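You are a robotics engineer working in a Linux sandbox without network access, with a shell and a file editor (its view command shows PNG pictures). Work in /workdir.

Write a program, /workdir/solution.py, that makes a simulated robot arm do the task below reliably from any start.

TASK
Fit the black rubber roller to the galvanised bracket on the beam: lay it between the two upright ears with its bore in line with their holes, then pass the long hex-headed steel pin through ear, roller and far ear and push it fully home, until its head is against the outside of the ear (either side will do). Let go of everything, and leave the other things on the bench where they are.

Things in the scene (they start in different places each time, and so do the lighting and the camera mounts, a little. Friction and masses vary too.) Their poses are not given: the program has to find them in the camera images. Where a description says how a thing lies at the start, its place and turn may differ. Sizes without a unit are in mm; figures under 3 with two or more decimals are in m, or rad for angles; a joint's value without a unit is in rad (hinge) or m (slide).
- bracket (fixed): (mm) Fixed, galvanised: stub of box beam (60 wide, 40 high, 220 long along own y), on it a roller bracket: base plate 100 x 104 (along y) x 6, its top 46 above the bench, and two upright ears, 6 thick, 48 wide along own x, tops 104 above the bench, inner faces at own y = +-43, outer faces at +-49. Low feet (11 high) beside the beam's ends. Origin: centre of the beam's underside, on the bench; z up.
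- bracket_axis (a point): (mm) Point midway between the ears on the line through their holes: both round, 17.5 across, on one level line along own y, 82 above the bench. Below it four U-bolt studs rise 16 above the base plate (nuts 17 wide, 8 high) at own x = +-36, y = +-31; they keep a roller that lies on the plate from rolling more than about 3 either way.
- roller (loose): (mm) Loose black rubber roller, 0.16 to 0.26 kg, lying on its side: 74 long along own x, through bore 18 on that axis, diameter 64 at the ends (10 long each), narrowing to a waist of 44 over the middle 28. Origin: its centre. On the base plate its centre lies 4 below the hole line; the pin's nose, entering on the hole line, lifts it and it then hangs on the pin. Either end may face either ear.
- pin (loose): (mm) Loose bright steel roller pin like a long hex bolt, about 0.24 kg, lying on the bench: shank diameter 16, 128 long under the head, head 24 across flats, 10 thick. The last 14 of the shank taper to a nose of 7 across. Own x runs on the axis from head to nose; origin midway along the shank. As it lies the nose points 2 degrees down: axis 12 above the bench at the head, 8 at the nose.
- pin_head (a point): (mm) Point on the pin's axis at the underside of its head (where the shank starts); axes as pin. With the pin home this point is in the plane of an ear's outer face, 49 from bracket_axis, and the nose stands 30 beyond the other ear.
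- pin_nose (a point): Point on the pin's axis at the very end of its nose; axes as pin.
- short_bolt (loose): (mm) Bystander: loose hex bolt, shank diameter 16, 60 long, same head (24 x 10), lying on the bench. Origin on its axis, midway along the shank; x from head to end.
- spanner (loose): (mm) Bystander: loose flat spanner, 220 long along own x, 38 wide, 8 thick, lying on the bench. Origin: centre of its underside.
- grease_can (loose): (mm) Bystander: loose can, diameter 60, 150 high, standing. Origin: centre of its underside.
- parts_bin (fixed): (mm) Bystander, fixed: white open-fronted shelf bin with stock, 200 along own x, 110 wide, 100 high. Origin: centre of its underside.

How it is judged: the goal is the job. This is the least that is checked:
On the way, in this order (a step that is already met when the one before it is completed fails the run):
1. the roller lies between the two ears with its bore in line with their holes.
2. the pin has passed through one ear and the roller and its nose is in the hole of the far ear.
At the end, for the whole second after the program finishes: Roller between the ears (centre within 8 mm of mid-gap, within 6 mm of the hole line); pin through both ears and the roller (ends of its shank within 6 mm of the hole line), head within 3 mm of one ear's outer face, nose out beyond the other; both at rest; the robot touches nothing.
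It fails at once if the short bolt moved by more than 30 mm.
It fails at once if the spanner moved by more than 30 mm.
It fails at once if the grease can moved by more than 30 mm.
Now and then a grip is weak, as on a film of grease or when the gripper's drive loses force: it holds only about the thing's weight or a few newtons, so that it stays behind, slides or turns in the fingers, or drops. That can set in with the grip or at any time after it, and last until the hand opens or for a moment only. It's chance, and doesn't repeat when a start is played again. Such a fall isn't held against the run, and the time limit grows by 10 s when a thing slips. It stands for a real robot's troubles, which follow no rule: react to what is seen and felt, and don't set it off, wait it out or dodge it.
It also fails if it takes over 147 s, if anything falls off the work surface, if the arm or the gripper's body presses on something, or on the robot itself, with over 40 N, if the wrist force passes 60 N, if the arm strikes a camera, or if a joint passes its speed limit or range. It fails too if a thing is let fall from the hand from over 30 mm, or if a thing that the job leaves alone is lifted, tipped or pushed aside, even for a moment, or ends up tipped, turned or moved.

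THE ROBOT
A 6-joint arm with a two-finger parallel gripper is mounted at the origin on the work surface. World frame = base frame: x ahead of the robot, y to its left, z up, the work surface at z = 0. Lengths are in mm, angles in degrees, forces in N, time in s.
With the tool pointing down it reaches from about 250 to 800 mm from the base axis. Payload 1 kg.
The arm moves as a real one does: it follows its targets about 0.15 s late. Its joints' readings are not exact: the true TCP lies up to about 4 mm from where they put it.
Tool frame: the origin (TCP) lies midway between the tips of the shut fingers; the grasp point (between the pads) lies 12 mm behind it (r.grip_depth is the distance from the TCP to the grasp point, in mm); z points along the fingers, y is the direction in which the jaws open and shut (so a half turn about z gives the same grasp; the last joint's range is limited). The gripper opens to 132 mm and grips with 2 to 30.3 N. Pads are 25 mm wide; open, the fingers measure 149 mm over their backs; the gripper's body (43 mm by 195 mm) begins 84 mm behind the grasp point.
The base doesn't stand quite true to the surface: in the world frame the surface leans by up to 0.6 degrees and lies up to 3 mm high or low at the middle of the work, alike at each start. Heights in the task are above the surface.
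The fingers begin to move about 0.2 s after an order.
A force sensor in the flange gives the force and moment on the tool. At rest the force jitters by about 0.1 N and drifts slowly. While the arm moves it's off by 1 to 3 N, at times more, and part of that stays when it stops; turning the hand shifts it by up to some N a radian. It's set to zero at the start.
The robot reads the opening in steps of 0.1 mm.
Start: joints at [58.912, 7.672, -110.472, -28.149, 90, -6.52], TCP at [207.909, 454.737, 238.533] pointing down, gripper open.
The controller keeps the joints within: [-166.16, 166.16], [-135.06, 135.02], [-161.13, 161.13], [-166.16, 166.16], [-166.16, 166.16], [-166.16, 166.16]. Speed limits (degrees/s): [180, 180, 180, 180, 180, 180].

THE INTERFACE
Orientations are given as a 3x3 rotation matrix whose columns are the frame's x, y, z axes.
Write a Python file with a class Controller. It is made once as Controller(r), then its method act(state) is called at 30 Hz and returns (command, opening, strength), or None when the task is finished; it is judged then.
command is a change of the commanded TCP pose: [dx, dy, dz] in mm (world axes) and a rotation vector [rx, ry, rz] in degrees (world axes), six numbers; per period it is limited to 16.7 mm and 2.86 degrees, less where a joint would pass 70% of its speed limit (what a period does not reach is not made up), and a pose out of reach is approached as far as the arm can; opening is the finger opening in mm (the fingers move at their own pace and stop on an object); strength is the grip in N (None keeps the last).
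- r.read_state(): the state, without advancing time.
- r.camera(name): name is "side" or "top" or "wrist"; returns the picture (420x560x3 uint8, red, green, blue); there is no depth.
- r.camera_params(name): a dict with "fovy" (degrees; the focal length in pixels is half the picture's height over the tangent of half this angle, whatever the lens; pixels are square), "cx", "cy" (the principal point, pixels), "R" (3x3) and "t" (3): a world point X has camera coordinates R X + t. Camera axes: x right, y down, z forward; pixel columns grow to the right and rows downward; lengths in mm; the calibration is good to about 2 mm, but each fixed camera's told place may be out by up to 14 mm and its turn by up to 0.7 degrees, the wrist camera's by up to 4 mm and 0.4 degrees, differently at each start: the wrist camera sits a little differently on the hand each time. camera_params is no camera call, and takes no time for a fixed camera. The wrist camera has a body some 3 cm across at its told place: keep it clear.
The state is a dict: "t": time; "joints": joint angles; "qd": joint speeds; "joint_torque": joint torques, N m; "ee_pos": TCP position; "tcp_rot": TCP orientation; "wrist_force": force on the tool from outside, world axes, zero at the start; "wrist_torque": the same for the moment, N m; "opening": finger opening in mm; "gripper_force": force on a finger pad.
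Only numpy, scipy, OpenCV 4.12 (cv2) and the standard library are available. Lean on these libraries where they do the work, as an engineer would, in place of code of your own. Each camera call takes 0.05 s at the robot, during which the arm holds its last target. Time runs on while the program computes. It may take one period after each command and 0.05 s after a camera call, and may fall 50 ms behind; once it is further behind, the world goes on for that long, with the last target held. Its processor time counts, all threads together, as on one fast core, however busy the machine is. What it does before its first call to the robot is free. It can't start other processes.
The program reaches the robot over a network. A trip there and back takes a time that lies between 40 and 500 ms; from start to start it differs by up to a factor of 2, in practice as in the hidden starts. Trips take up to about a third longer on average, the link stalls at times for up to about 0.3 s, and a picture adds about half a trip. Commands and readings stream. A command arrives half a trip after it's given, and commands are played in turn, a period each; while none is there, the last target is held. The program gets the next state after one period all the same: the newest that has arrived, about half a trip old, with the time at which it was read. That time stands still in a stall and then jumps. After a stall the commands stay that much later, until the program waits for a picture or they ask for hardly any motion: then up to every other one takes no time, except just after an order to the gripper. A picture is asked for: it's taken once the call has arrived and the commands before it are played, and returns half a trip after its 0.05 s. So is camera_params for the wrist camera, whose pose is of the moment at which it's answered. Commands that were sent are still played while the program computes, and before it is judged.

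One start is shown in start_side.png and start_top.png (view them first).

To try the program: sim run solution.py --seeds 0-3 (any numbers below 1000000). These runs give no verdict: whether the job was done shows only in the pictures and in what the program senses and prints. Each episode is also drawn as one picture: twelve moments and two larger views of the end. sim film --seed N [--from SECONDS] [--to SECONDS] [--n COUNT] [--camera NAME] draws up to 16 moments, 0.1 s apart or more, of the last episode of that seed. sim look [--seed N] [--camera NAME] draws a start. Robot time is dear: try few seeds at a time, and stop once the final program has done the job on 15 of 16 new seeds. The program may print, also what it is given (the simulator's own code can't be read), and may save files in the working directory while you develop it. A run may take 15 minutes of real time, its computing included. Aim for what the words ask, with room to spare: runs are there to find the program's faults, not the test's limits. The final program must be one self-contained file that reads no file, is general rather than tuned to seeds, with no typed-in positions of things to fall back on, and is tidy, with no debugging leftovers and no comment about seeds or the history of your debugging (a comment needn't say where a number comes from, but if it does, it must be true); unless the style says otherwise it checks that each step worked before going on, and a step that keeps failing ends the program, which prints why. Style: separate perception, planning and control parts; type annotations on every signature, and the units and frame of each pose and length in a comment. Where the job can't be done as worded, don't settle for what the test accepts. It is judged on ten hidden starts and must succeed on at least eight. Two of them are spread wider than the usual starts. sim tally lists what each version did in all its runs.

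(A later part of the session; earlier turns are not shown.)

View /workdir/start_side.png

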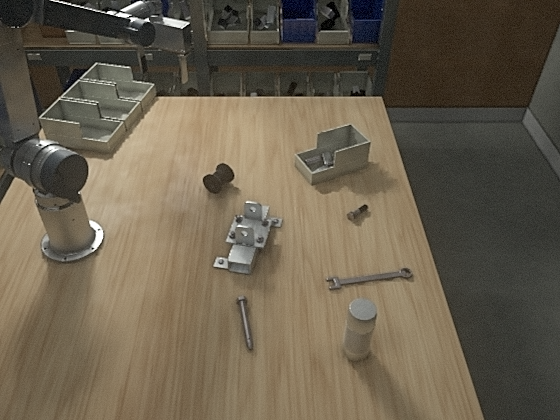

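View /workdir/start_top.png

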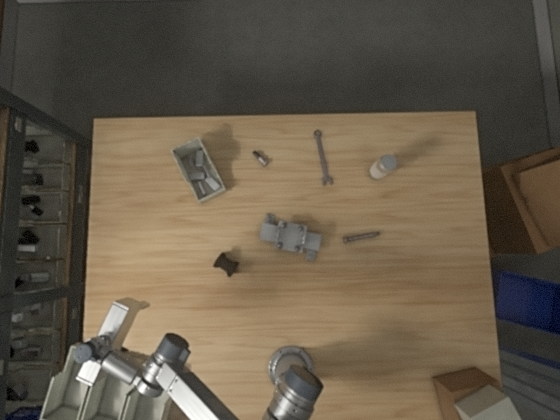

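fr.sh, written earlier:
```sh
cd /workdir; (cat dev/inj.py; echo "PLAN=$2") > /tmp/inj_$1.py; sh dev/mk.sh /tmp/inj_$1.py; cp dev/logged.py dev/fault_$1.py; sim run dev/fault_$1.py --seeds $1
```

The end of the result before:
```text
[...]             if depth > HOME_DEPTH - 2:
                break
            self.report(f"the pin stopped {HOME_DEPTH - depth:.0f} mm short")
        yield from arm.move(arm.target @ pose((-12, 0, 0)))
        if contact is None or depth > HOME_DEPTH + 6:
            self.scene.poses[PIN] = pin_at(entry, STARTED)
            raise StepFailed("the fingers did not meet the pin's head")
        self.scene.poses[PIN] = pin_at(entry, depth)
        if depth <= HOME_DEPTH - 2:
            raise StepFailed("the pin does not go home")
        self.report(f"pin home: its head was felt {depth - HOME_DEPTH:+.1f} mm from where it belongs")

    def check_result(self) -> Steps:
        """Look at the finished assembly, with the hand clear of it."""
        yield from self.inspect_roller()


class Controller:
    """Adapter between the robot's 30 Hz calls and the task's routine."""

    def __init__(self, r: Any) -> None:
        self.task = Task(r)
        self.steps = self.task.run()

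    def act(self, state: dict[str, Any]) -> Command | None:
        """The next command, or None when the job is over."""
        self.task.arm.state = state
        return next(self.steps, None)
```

```bash
cd /workdir; cat dev/util.py dev/ed.py dev/wrap.py dev/trace.py dev/fr.sh dev/fv.py; ls data pics | head -100; ls dev; sim tally | tail -40
```

View /workdir/pics/part_2_16.png

```text
import sys,glob,pickle,os
src=''.join(open(f).read() for f in sorted(glob.glob('/workdir/src/*.py')))
import types; M=types.ModuleType('M'); sys.modules['M']=M; exec(compile(src,'src','exec'),M.__dict__)
globals().update({k:v for k,v in M.__dict__.items() if not k.startswith('__')})
np.set_printoptions(precision=2,suppress=True,linewidth=170)
def load(f):
    f=sorted(glob.glob('data/run_*'))[f] if isinstance(f,int) else f
    return pickle.load(open(f,'rb'))
SH={s.name:s for s in (BRACKET,ROLLER,PIN)}
def draw(v,cam,things,k=2,gain=8):
    im=cv2.resize(v.image[...,::-1],None,fx=k,fy=k,interpolation=cv2.INTER_CUBIC)
    P=lambda a:tuple(((a+.5)*k-.5).round().astype(int))
    for e,T in things:
        u=cam.project(apply(T,e.points)); r=e.errors(cam,T)
        for a,n,d in zip(u,e.normals,r): cv2.line(im,P(a),P(a-n*d*gain),(0,0,255),1); im[min(P(a)[1],im.shape[0]-1),min(P(a)[0],im.shape[1]-1)]=(0,255,0)
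    return im
def sub(f,a,b,c=1):
    s=open(f).read(); assert s.count(a)>=1,(f,a); open(f,'w').write(s.replace(a,b) if c==0 else s.replace(a,b,c))
def between(f,a,b,new):
    s=open(f).read(); i=s.index(a); j=s.index(b,i) if b else len(s); open(f,'w').write(s[:i]+new+s[j:])
A,B,C,D,T='src/a_geometry.py','src/b_perception.py','src/c_planning.py','src/d_arm.py','src/e_task.py'


# ---- development wrapper
import pickle as _pk, time as _tm, os as _os
np.set_printoptions(precision=2, suppress=True, linewidth=170)
class _R:
    def __init__(s, r): s.r = r; s.shots = []; s.params = {}
    def read_state(s): return s.r.read_state()
    def camera(s, n):
        im = s.r.camera(n); s.shots.append((n, im, s.r.read_state())); return im
    def camera_params(s, n):
        p = s.r.camera_params(n); s.params[n] = (p, s.r.read_state()); return p
_fits = []
_fit0 = fit
def fit(views, camera, shape, start, spread, *a, **k):
    t = _tm.process_time(); f = _fit0(views, camera, shape, start, spread, *a, **k)
    _fits.append(dict(views=[(v.image, v.carrier, v.opening) for v in views], cam=(camera.mount, camera.focal, camera.centre),
        cam2=(f.camera.mount, f.camera.focal, f.camera.centre), shape=shape.name, start=start, spread=spread, frame=f.frame, support=f.support, k=k, a=a, cpu=_tm.process_time()-t))
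    return f
_C = Controller
class Controller(_C):
    def __init__(s, r):
        s._r = _R(r); s._log = []; super().__init__(s._r)
    def act(s, st):
        try:
            c = super().act(st)
            c = _inject(s, st, c) if c is not None and '_inject' in globals() else c
        except Exception:
            import traceback; print(traceback.format_exc()); c = None
        s._log.append((st, c))
        if c is None or (st['t'] > 145 and not hasattr(s, '_d')):
            s._d = 1
            n = 'data/run_%d.pkl' % (_tm.time() * 1000 % 1e9); print('saved', n)
            _pk.dump(dict(log=s._log, shots=s._r.shots, params=s._r.params, fits=_fits), open(n, 'wb'))
        return c


def _trace():
    P0=Arm.press
    def press(s,goal,limit,lead,give=0.0):
        t=s.state['t']; R=s.target[:3,:3]*[1,-1,-1]; g=P0(s,goal,limit,lead,give); Fs=[]
        try:
            while True:
                c=next(g); Fs.append(s.force@R); yield c
        except StopIteration as e: r=e.value
        Fs=np.array(Fs+[s.force@R]); n=len(Fs)
        print('      press %.1f-%.1f'%(t,s.state['t']),'gf %.0f'%s.state['gripper_force'],'hit' if r is not None else 'free','off goal',(s.hand[:3,3]-goal[:3,3])@R,'F',*[np.round(Fs[int(n*a):int(n*a)+8].mean(0),1) for a in ((.3,.6,.85) if lead>3 else ())],Fs[-1].round(1))
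        return r
    Arm.press=press
    E0=pin_end_shifts
    def ends(v,c,g):
        r=E0(v,c,g); print('      ends',[None if x is None else round(x,1) for x in r],'grip',g[:3,3]); return r
    globals()['pin_end_shifts']=ends
    F0=fit
    def f(views,camera,shape,start,*a,**k):
        r=F0(views,camera,shape,start,*a,**k); print('      fit',shape.name,len(views),r.frame[:3,3],'moved',(inv(start)@r.frame)[:3,3],'yaw %.1f pitch %.1f sup %.2f'%(heading(r.frame),slope(r.frame),r.support)); return r
    globals()['fit']=f
_trace()
cd /workdir; (cat dev/inj.py; echo "PLAN=$2") > /tmp/inj_$1.py; sh dev/mk.sh /tmp/inj_$1.py; cp dev/logged.py dev/fault_$1.py; sim run dev/fault_$1.py --seeds $1
import sys;sys.path.insert(0,'dev')
from util import *
ims=[]
for a in sys.argv[1:]:
    n,idx=a.split(':'); d=load(f'data/run_{n}.pkl')
    for i in idx.split(','):
        if i[0]=='s':
            im=d['shots'][int(i[1:])][1][...,::-1]; ims.append(cv2.resize(im,None,fx=2,fy=2,interpolation=cv2.INTER_CUBIC)[:,340:880]); continue
        F=d['fits'][int(i)]; v=View(*F['views'][-1]); c=Camera(*F['cam2'][:3]); h=v.hidden(c)|v.cover(c,*F['k'].get('screen',((),np.eye(4))),3)
        ims.append(draw(v,c,[(silhouette_edges(v,h,c,SH[F['shape']],F['frame'],3),inv(v.carrier@c.mount)@F['frame'])],gain=5)[:,340:880])
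while len(ims)%4: ims.append(ims[0]*0)
cv2.imwrite('/tmp/m.png',np.vstack([np.hstack(ims[i:i+4]) for i in range(0,len(ims),4)]))
data:
layouts.pkl
look
probe.pkl
run_213683302.pkl
run_213846516.pkl
run_214258104.pkl
run_214261984.pkl
run_214263662.pkl
run_214689004.pkl
run_214714311.pkl
run_214717451.pkl
run_214953143.pkl
run_214969057.pkl
run_214971659.pkl
run_214999299.pkl
run_215210231.pkl
run_215217067.pkl
run_215219223.pkl
run_215227220.pkl
run_215356902.pkl
run_215523012.pkl
run_215646578.pkl
run_215752684.pkl

pics:
film_13_118.png
film_13_148.png
film_13_163.png
film_13_5.png
film_17_10.png
film_17_11.png
film_17_8.png
film_17_9.png
film_18_12.png
film_19_13.png
film_1_0.png
film_20_13.png
film_21_14.png
film_22_15.png
film_23_16.png
film_2_1.png
film_3_1.png
film_6_2.png
film_6_3.png
film_6_4.png
film_9_5.png
film_9_6.png
film_9_7.png
look_1.png
look_10.png
look_11.png
look_12.png
look_13.png
look_2.png
look_3.png
look_4.png
look_5.png
look_6.png
look_7.png
look_8.png
look_9.png
part_0_7.png
part_1_148.png
part_2_16.png
core0.py
e_cal.py
e_probe.py
ed.py
fault_12.py
fault_13.py
fault_14.py
fault_15.py
fault_16.py
fr.sh
fv.py
inj.py
lg.py
logged.py
mk.sh
per.py
probe.py
probe2.py
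probe3.py
shots.py
t1.py
t10.py
t11.py
t12.py
t13.py
t14.py
t15.py
t16.py
t17.py
t18.py
t2.py
t3.py
t4.py
t5.py
t6.py
t7.py
t8.py
t9.py
trace.py
util.py
wrap.py
versions 1-1: 1 runs
version 2, dev/probe2.py: 1 runs, on seeds 1; peak wrist force 1 N, highest fall 0 mm, largest shift of a thing to be left alone 0 mm
version 3, dev/probe2.py: 1 runs, on seeds 1; peak wrist force 50 N, highest fall 0 mm, largest shift of a thing to be left alone 0 mm
version 4, dev/probe3.py: 3 runs, on seeds 2-4; peak wrist force 29 N, highest fall 1 mm, largest shift of a thing to be left alone 0 mm
version 5, dev/logged.py: 3 runs, on seeds 5-7; peak wrist force 14 N, highest fall 3 mm, largest shift of a thing to be left alone 0 mm
version 6, dev/logged.py: 4 runs, on seeds 5,118,148,163; peak wrist force 22 N, highest fall 0 mm, largest shift of a thing to be left alone 0 mm
version 7, dev/logged.py: 4 runs, on seeds 8-11; peak wrist force 26 N, highest fall 1 mm, largest shift of a thing to be left alone 0 mm
version 8, dev/fault_12.py: 1 runs, on seeds 12; peak wrist force 24 N, highest fall 92 mm, largest shift of a thing to be left alone 0 mm
version 9, dev/fault_13.py: 1 runs, on seeds 13; peak wrist force 62 N, highest fall 46 mm, largest shift of a thing to be left alone 0 mm
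version 10, dev/fault_13.py: 1 runs, on seeds 13; peak wrist force 18 N, highest fall 48 mm, largest shift of a thing to be left alone 0 mm
version 11, dev/fault_14.py: 1 runs, on seeds 14; peak wrist force 17 N, highest fall 11 mm, largest shift of a thing to be left alone 0 mm
version 12, dev/fault_15.py: 1 runs, on seeds 15; peak wrist force 26 N, highest fall 14 mm, largest shift of a thing to be left alone 0 mm
version 13, dev/fault_16.py: 1 runs, on seeds 16; peak wrist force 63 N, highest fall 5 mm, largest shift of a thing to be left alone 0 mm
The program as it stands hasn't run.
```

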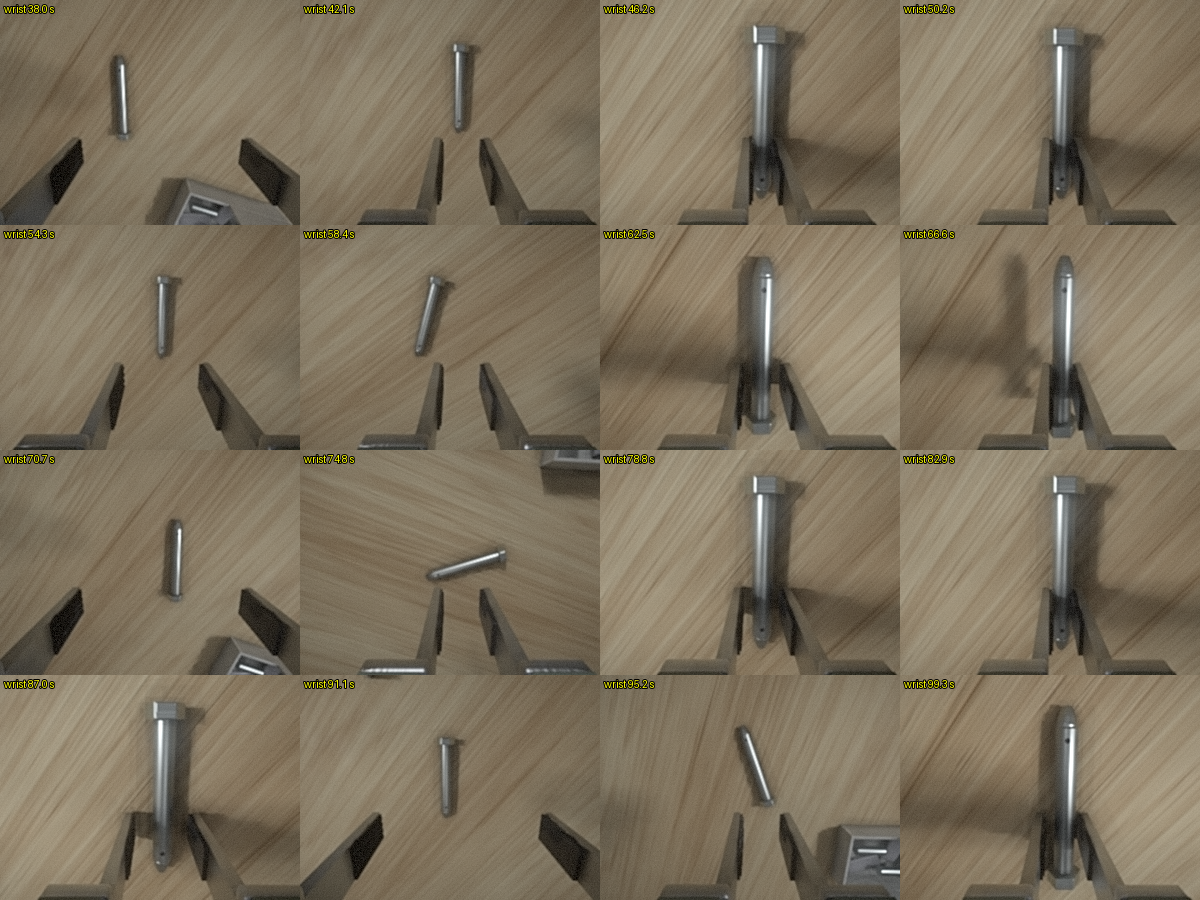

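```bash
cd /workdir; cat > dev/t19.py <<'E'
import sys;sys.path.insert(0,'dev')
from util import *
items=[]
for f in sorted(glob.glob('data/run_*')):
    d=load(f)
    for i,F in enumerate(d['fits']):
        if F['shape']=='pin' and len(F['views'])==2 and F['spread'][2]<5:
            items.append((f,i,F,d['fits'][0]['frame']))
pickle.dump(items,open('/tmp/pins.pkl','wb'))
tiles=[]
for n,(f,i,F,br) in enumerate(items):
    c=Camera(*F['cam'][:3]); T=F['frame']
    print(n,f,i,T[:3,3],'start z %.1f dz %.1f sup %.2f'%(F['start'][2,3]-10+3.3+.007*T[1,3],T[2,3]-10+3.3+.007*T[1,3],F['support']))
    row=[]
    for vv in F['views']:
        v=View(*vv); x,y=np.meshgrid(np.arange(-95,90,.5),np.arange(-25,25,.5))
        px=v.pixels(c,apply(T,np.c_[x.ravel(),y.ravel(),0*x.ravel()])).astype(np.float32).reshape(*x.shape,2)
        row.append(cv2.remap(v.image[...,::-1].copy(),px,None,cv2.INTER_LINEAR))
    t=np.hstack(row); cv2.putText(t,str(n),(2,14),0,.5,(0,255,255)); tiles.append(t)
while len(tiles)%2: tiles.append(tiles[0]*0)
cv2.imwrite('/tmp/m.png',np.vstack([np.hstack(tiles[i:i+2]) for i in range(0,len(tiles),2)]))
E
python3 dev/t19.py
```

View /tmp/m.png

```text
0 data/run_213846516.pkl 6 [488.87 354.04   1.78] start z -0.1 dz -2.4 sup 0.79
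1 data/run_214258104.pkl 2 [555.79 223.78   7.3 ] start z 3.0 dz 2.2 sup 0.74
2 data/run_214261984.pkl 2 [487.14 239.42   8.34] start z 4.5 dz 3.3 sup 0.78
3 data/run_214263662.pkl 2 [508.37 393.9    9.01] start z 4.8 dz 5.1 sup 0.83
4 data/run_214714311.pkl 6 [469.34 427.48   2.59] start z 3.2 dz -1.1 sup 0.88
5 data/run_214714311.pkl 7 [460.95  61.47   8.09] start z -0.5 dz 1.8 sup 0.80
6 data/run_214717451.pkl 10 [ 555.93 -276.01    7.86] start z -2.4 dz -0.8 sup 0.84
7 data/run_214717451.pkl 11 [435.59  30.74   5.94] start z -1.4 dz -0.5 sup 0.90
8 data/run_214953143.pkl 4 [549.58 298.15   1.76] start z 1.4 dz -2.8 sup 0.78
9 data/run_214969057.pkl 4 [468.97 338.07   5.33] start z 2.0 dz 1.0 sup 0.91
10 data/run_214971659.pkl 4 [ 513.15 -324.      5.45] start z -4.4 dz -3.5 sup 0.73
11 data/run_214999299.pkl 4 [366.44 337.3    4.96] start z 2.0 dz 0.6 sup 0.75
12 data/run_214999299.pkl 5 [369.77 299.5    3.39] start z 0.4 dz -1.2 sup 0.78
13 data/run_215210231.pkl 4 [ 453.31 -335.48    8.64] start z -2.7 dz -0.4 sup 0.91
14 data/run_215217067.pkl 4 [438.71 319.08   3.63] start z 2.7 dz -0.8 sup 0.89
15 data/run_215219223.pkl 4 [ 352.91 -369.84    8.76] start z -3.9 dz -0.5 sup 0.78
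16 data/run_215227220.pkl 4 [ 561.92 -399.1     6.26] start z -5.5 dz -3.2 sup 0.89
17 data/run_215227220.pkl 5 [ 560.22 -398.49    7.07] start z -3.3 dz -2.4 sup 0.88
18 data/run_215356902.pkl 5 [517.49 300.06   4.8 ] start z 1.7 dz 0.2 sup 0.78
19 data/run_215523012.pkl 9 [467.82 259.84   3.61] start z 2.1 dz -1.3 sup 0.87
20 data/run_215523012.pkl 10 [480.86 200.96   5.04] start z 0.1 dz -0.2 sup 0.59
21 data/run_215523012.pkl 11 [479.15 201.64   4.84] start z -1.1 dz -0.4 sup 0.62
22 data/run_215646578.pkl 4 [ 560.38 -234.31    7.58] start z -2.5 dz -0.8 sup 0.89
23 data/run_215646578.pkl 5 [ 711.95 -214.96    8.26] start z -1.5 dz 0.1 sup 0.93
24 data/run_215646578.pkl 6 [ 716.75 -213.18    4.57] start z -1.4 dz -3.6 sup 0.89
25 data/run_215646578.pkl 7 [ 715.66 -213.96    2.86] start z -1.4 dz -5.3 sup 0.87
26 data/run_215752684.pkl 4 [ 372.1  -304.43   10.13] start z -3.6 dz 1.3 sup 0.83
27 data/run_215752684.pkl 5 [520.52   1.47   7.87] start z -0.9 dz 1.2 sup 0.37
28 data/run_215752684.pkl 10 [ 501.4  -114.89    9.9 ] start z -0.1 dz 2.4 sup 0.91
```

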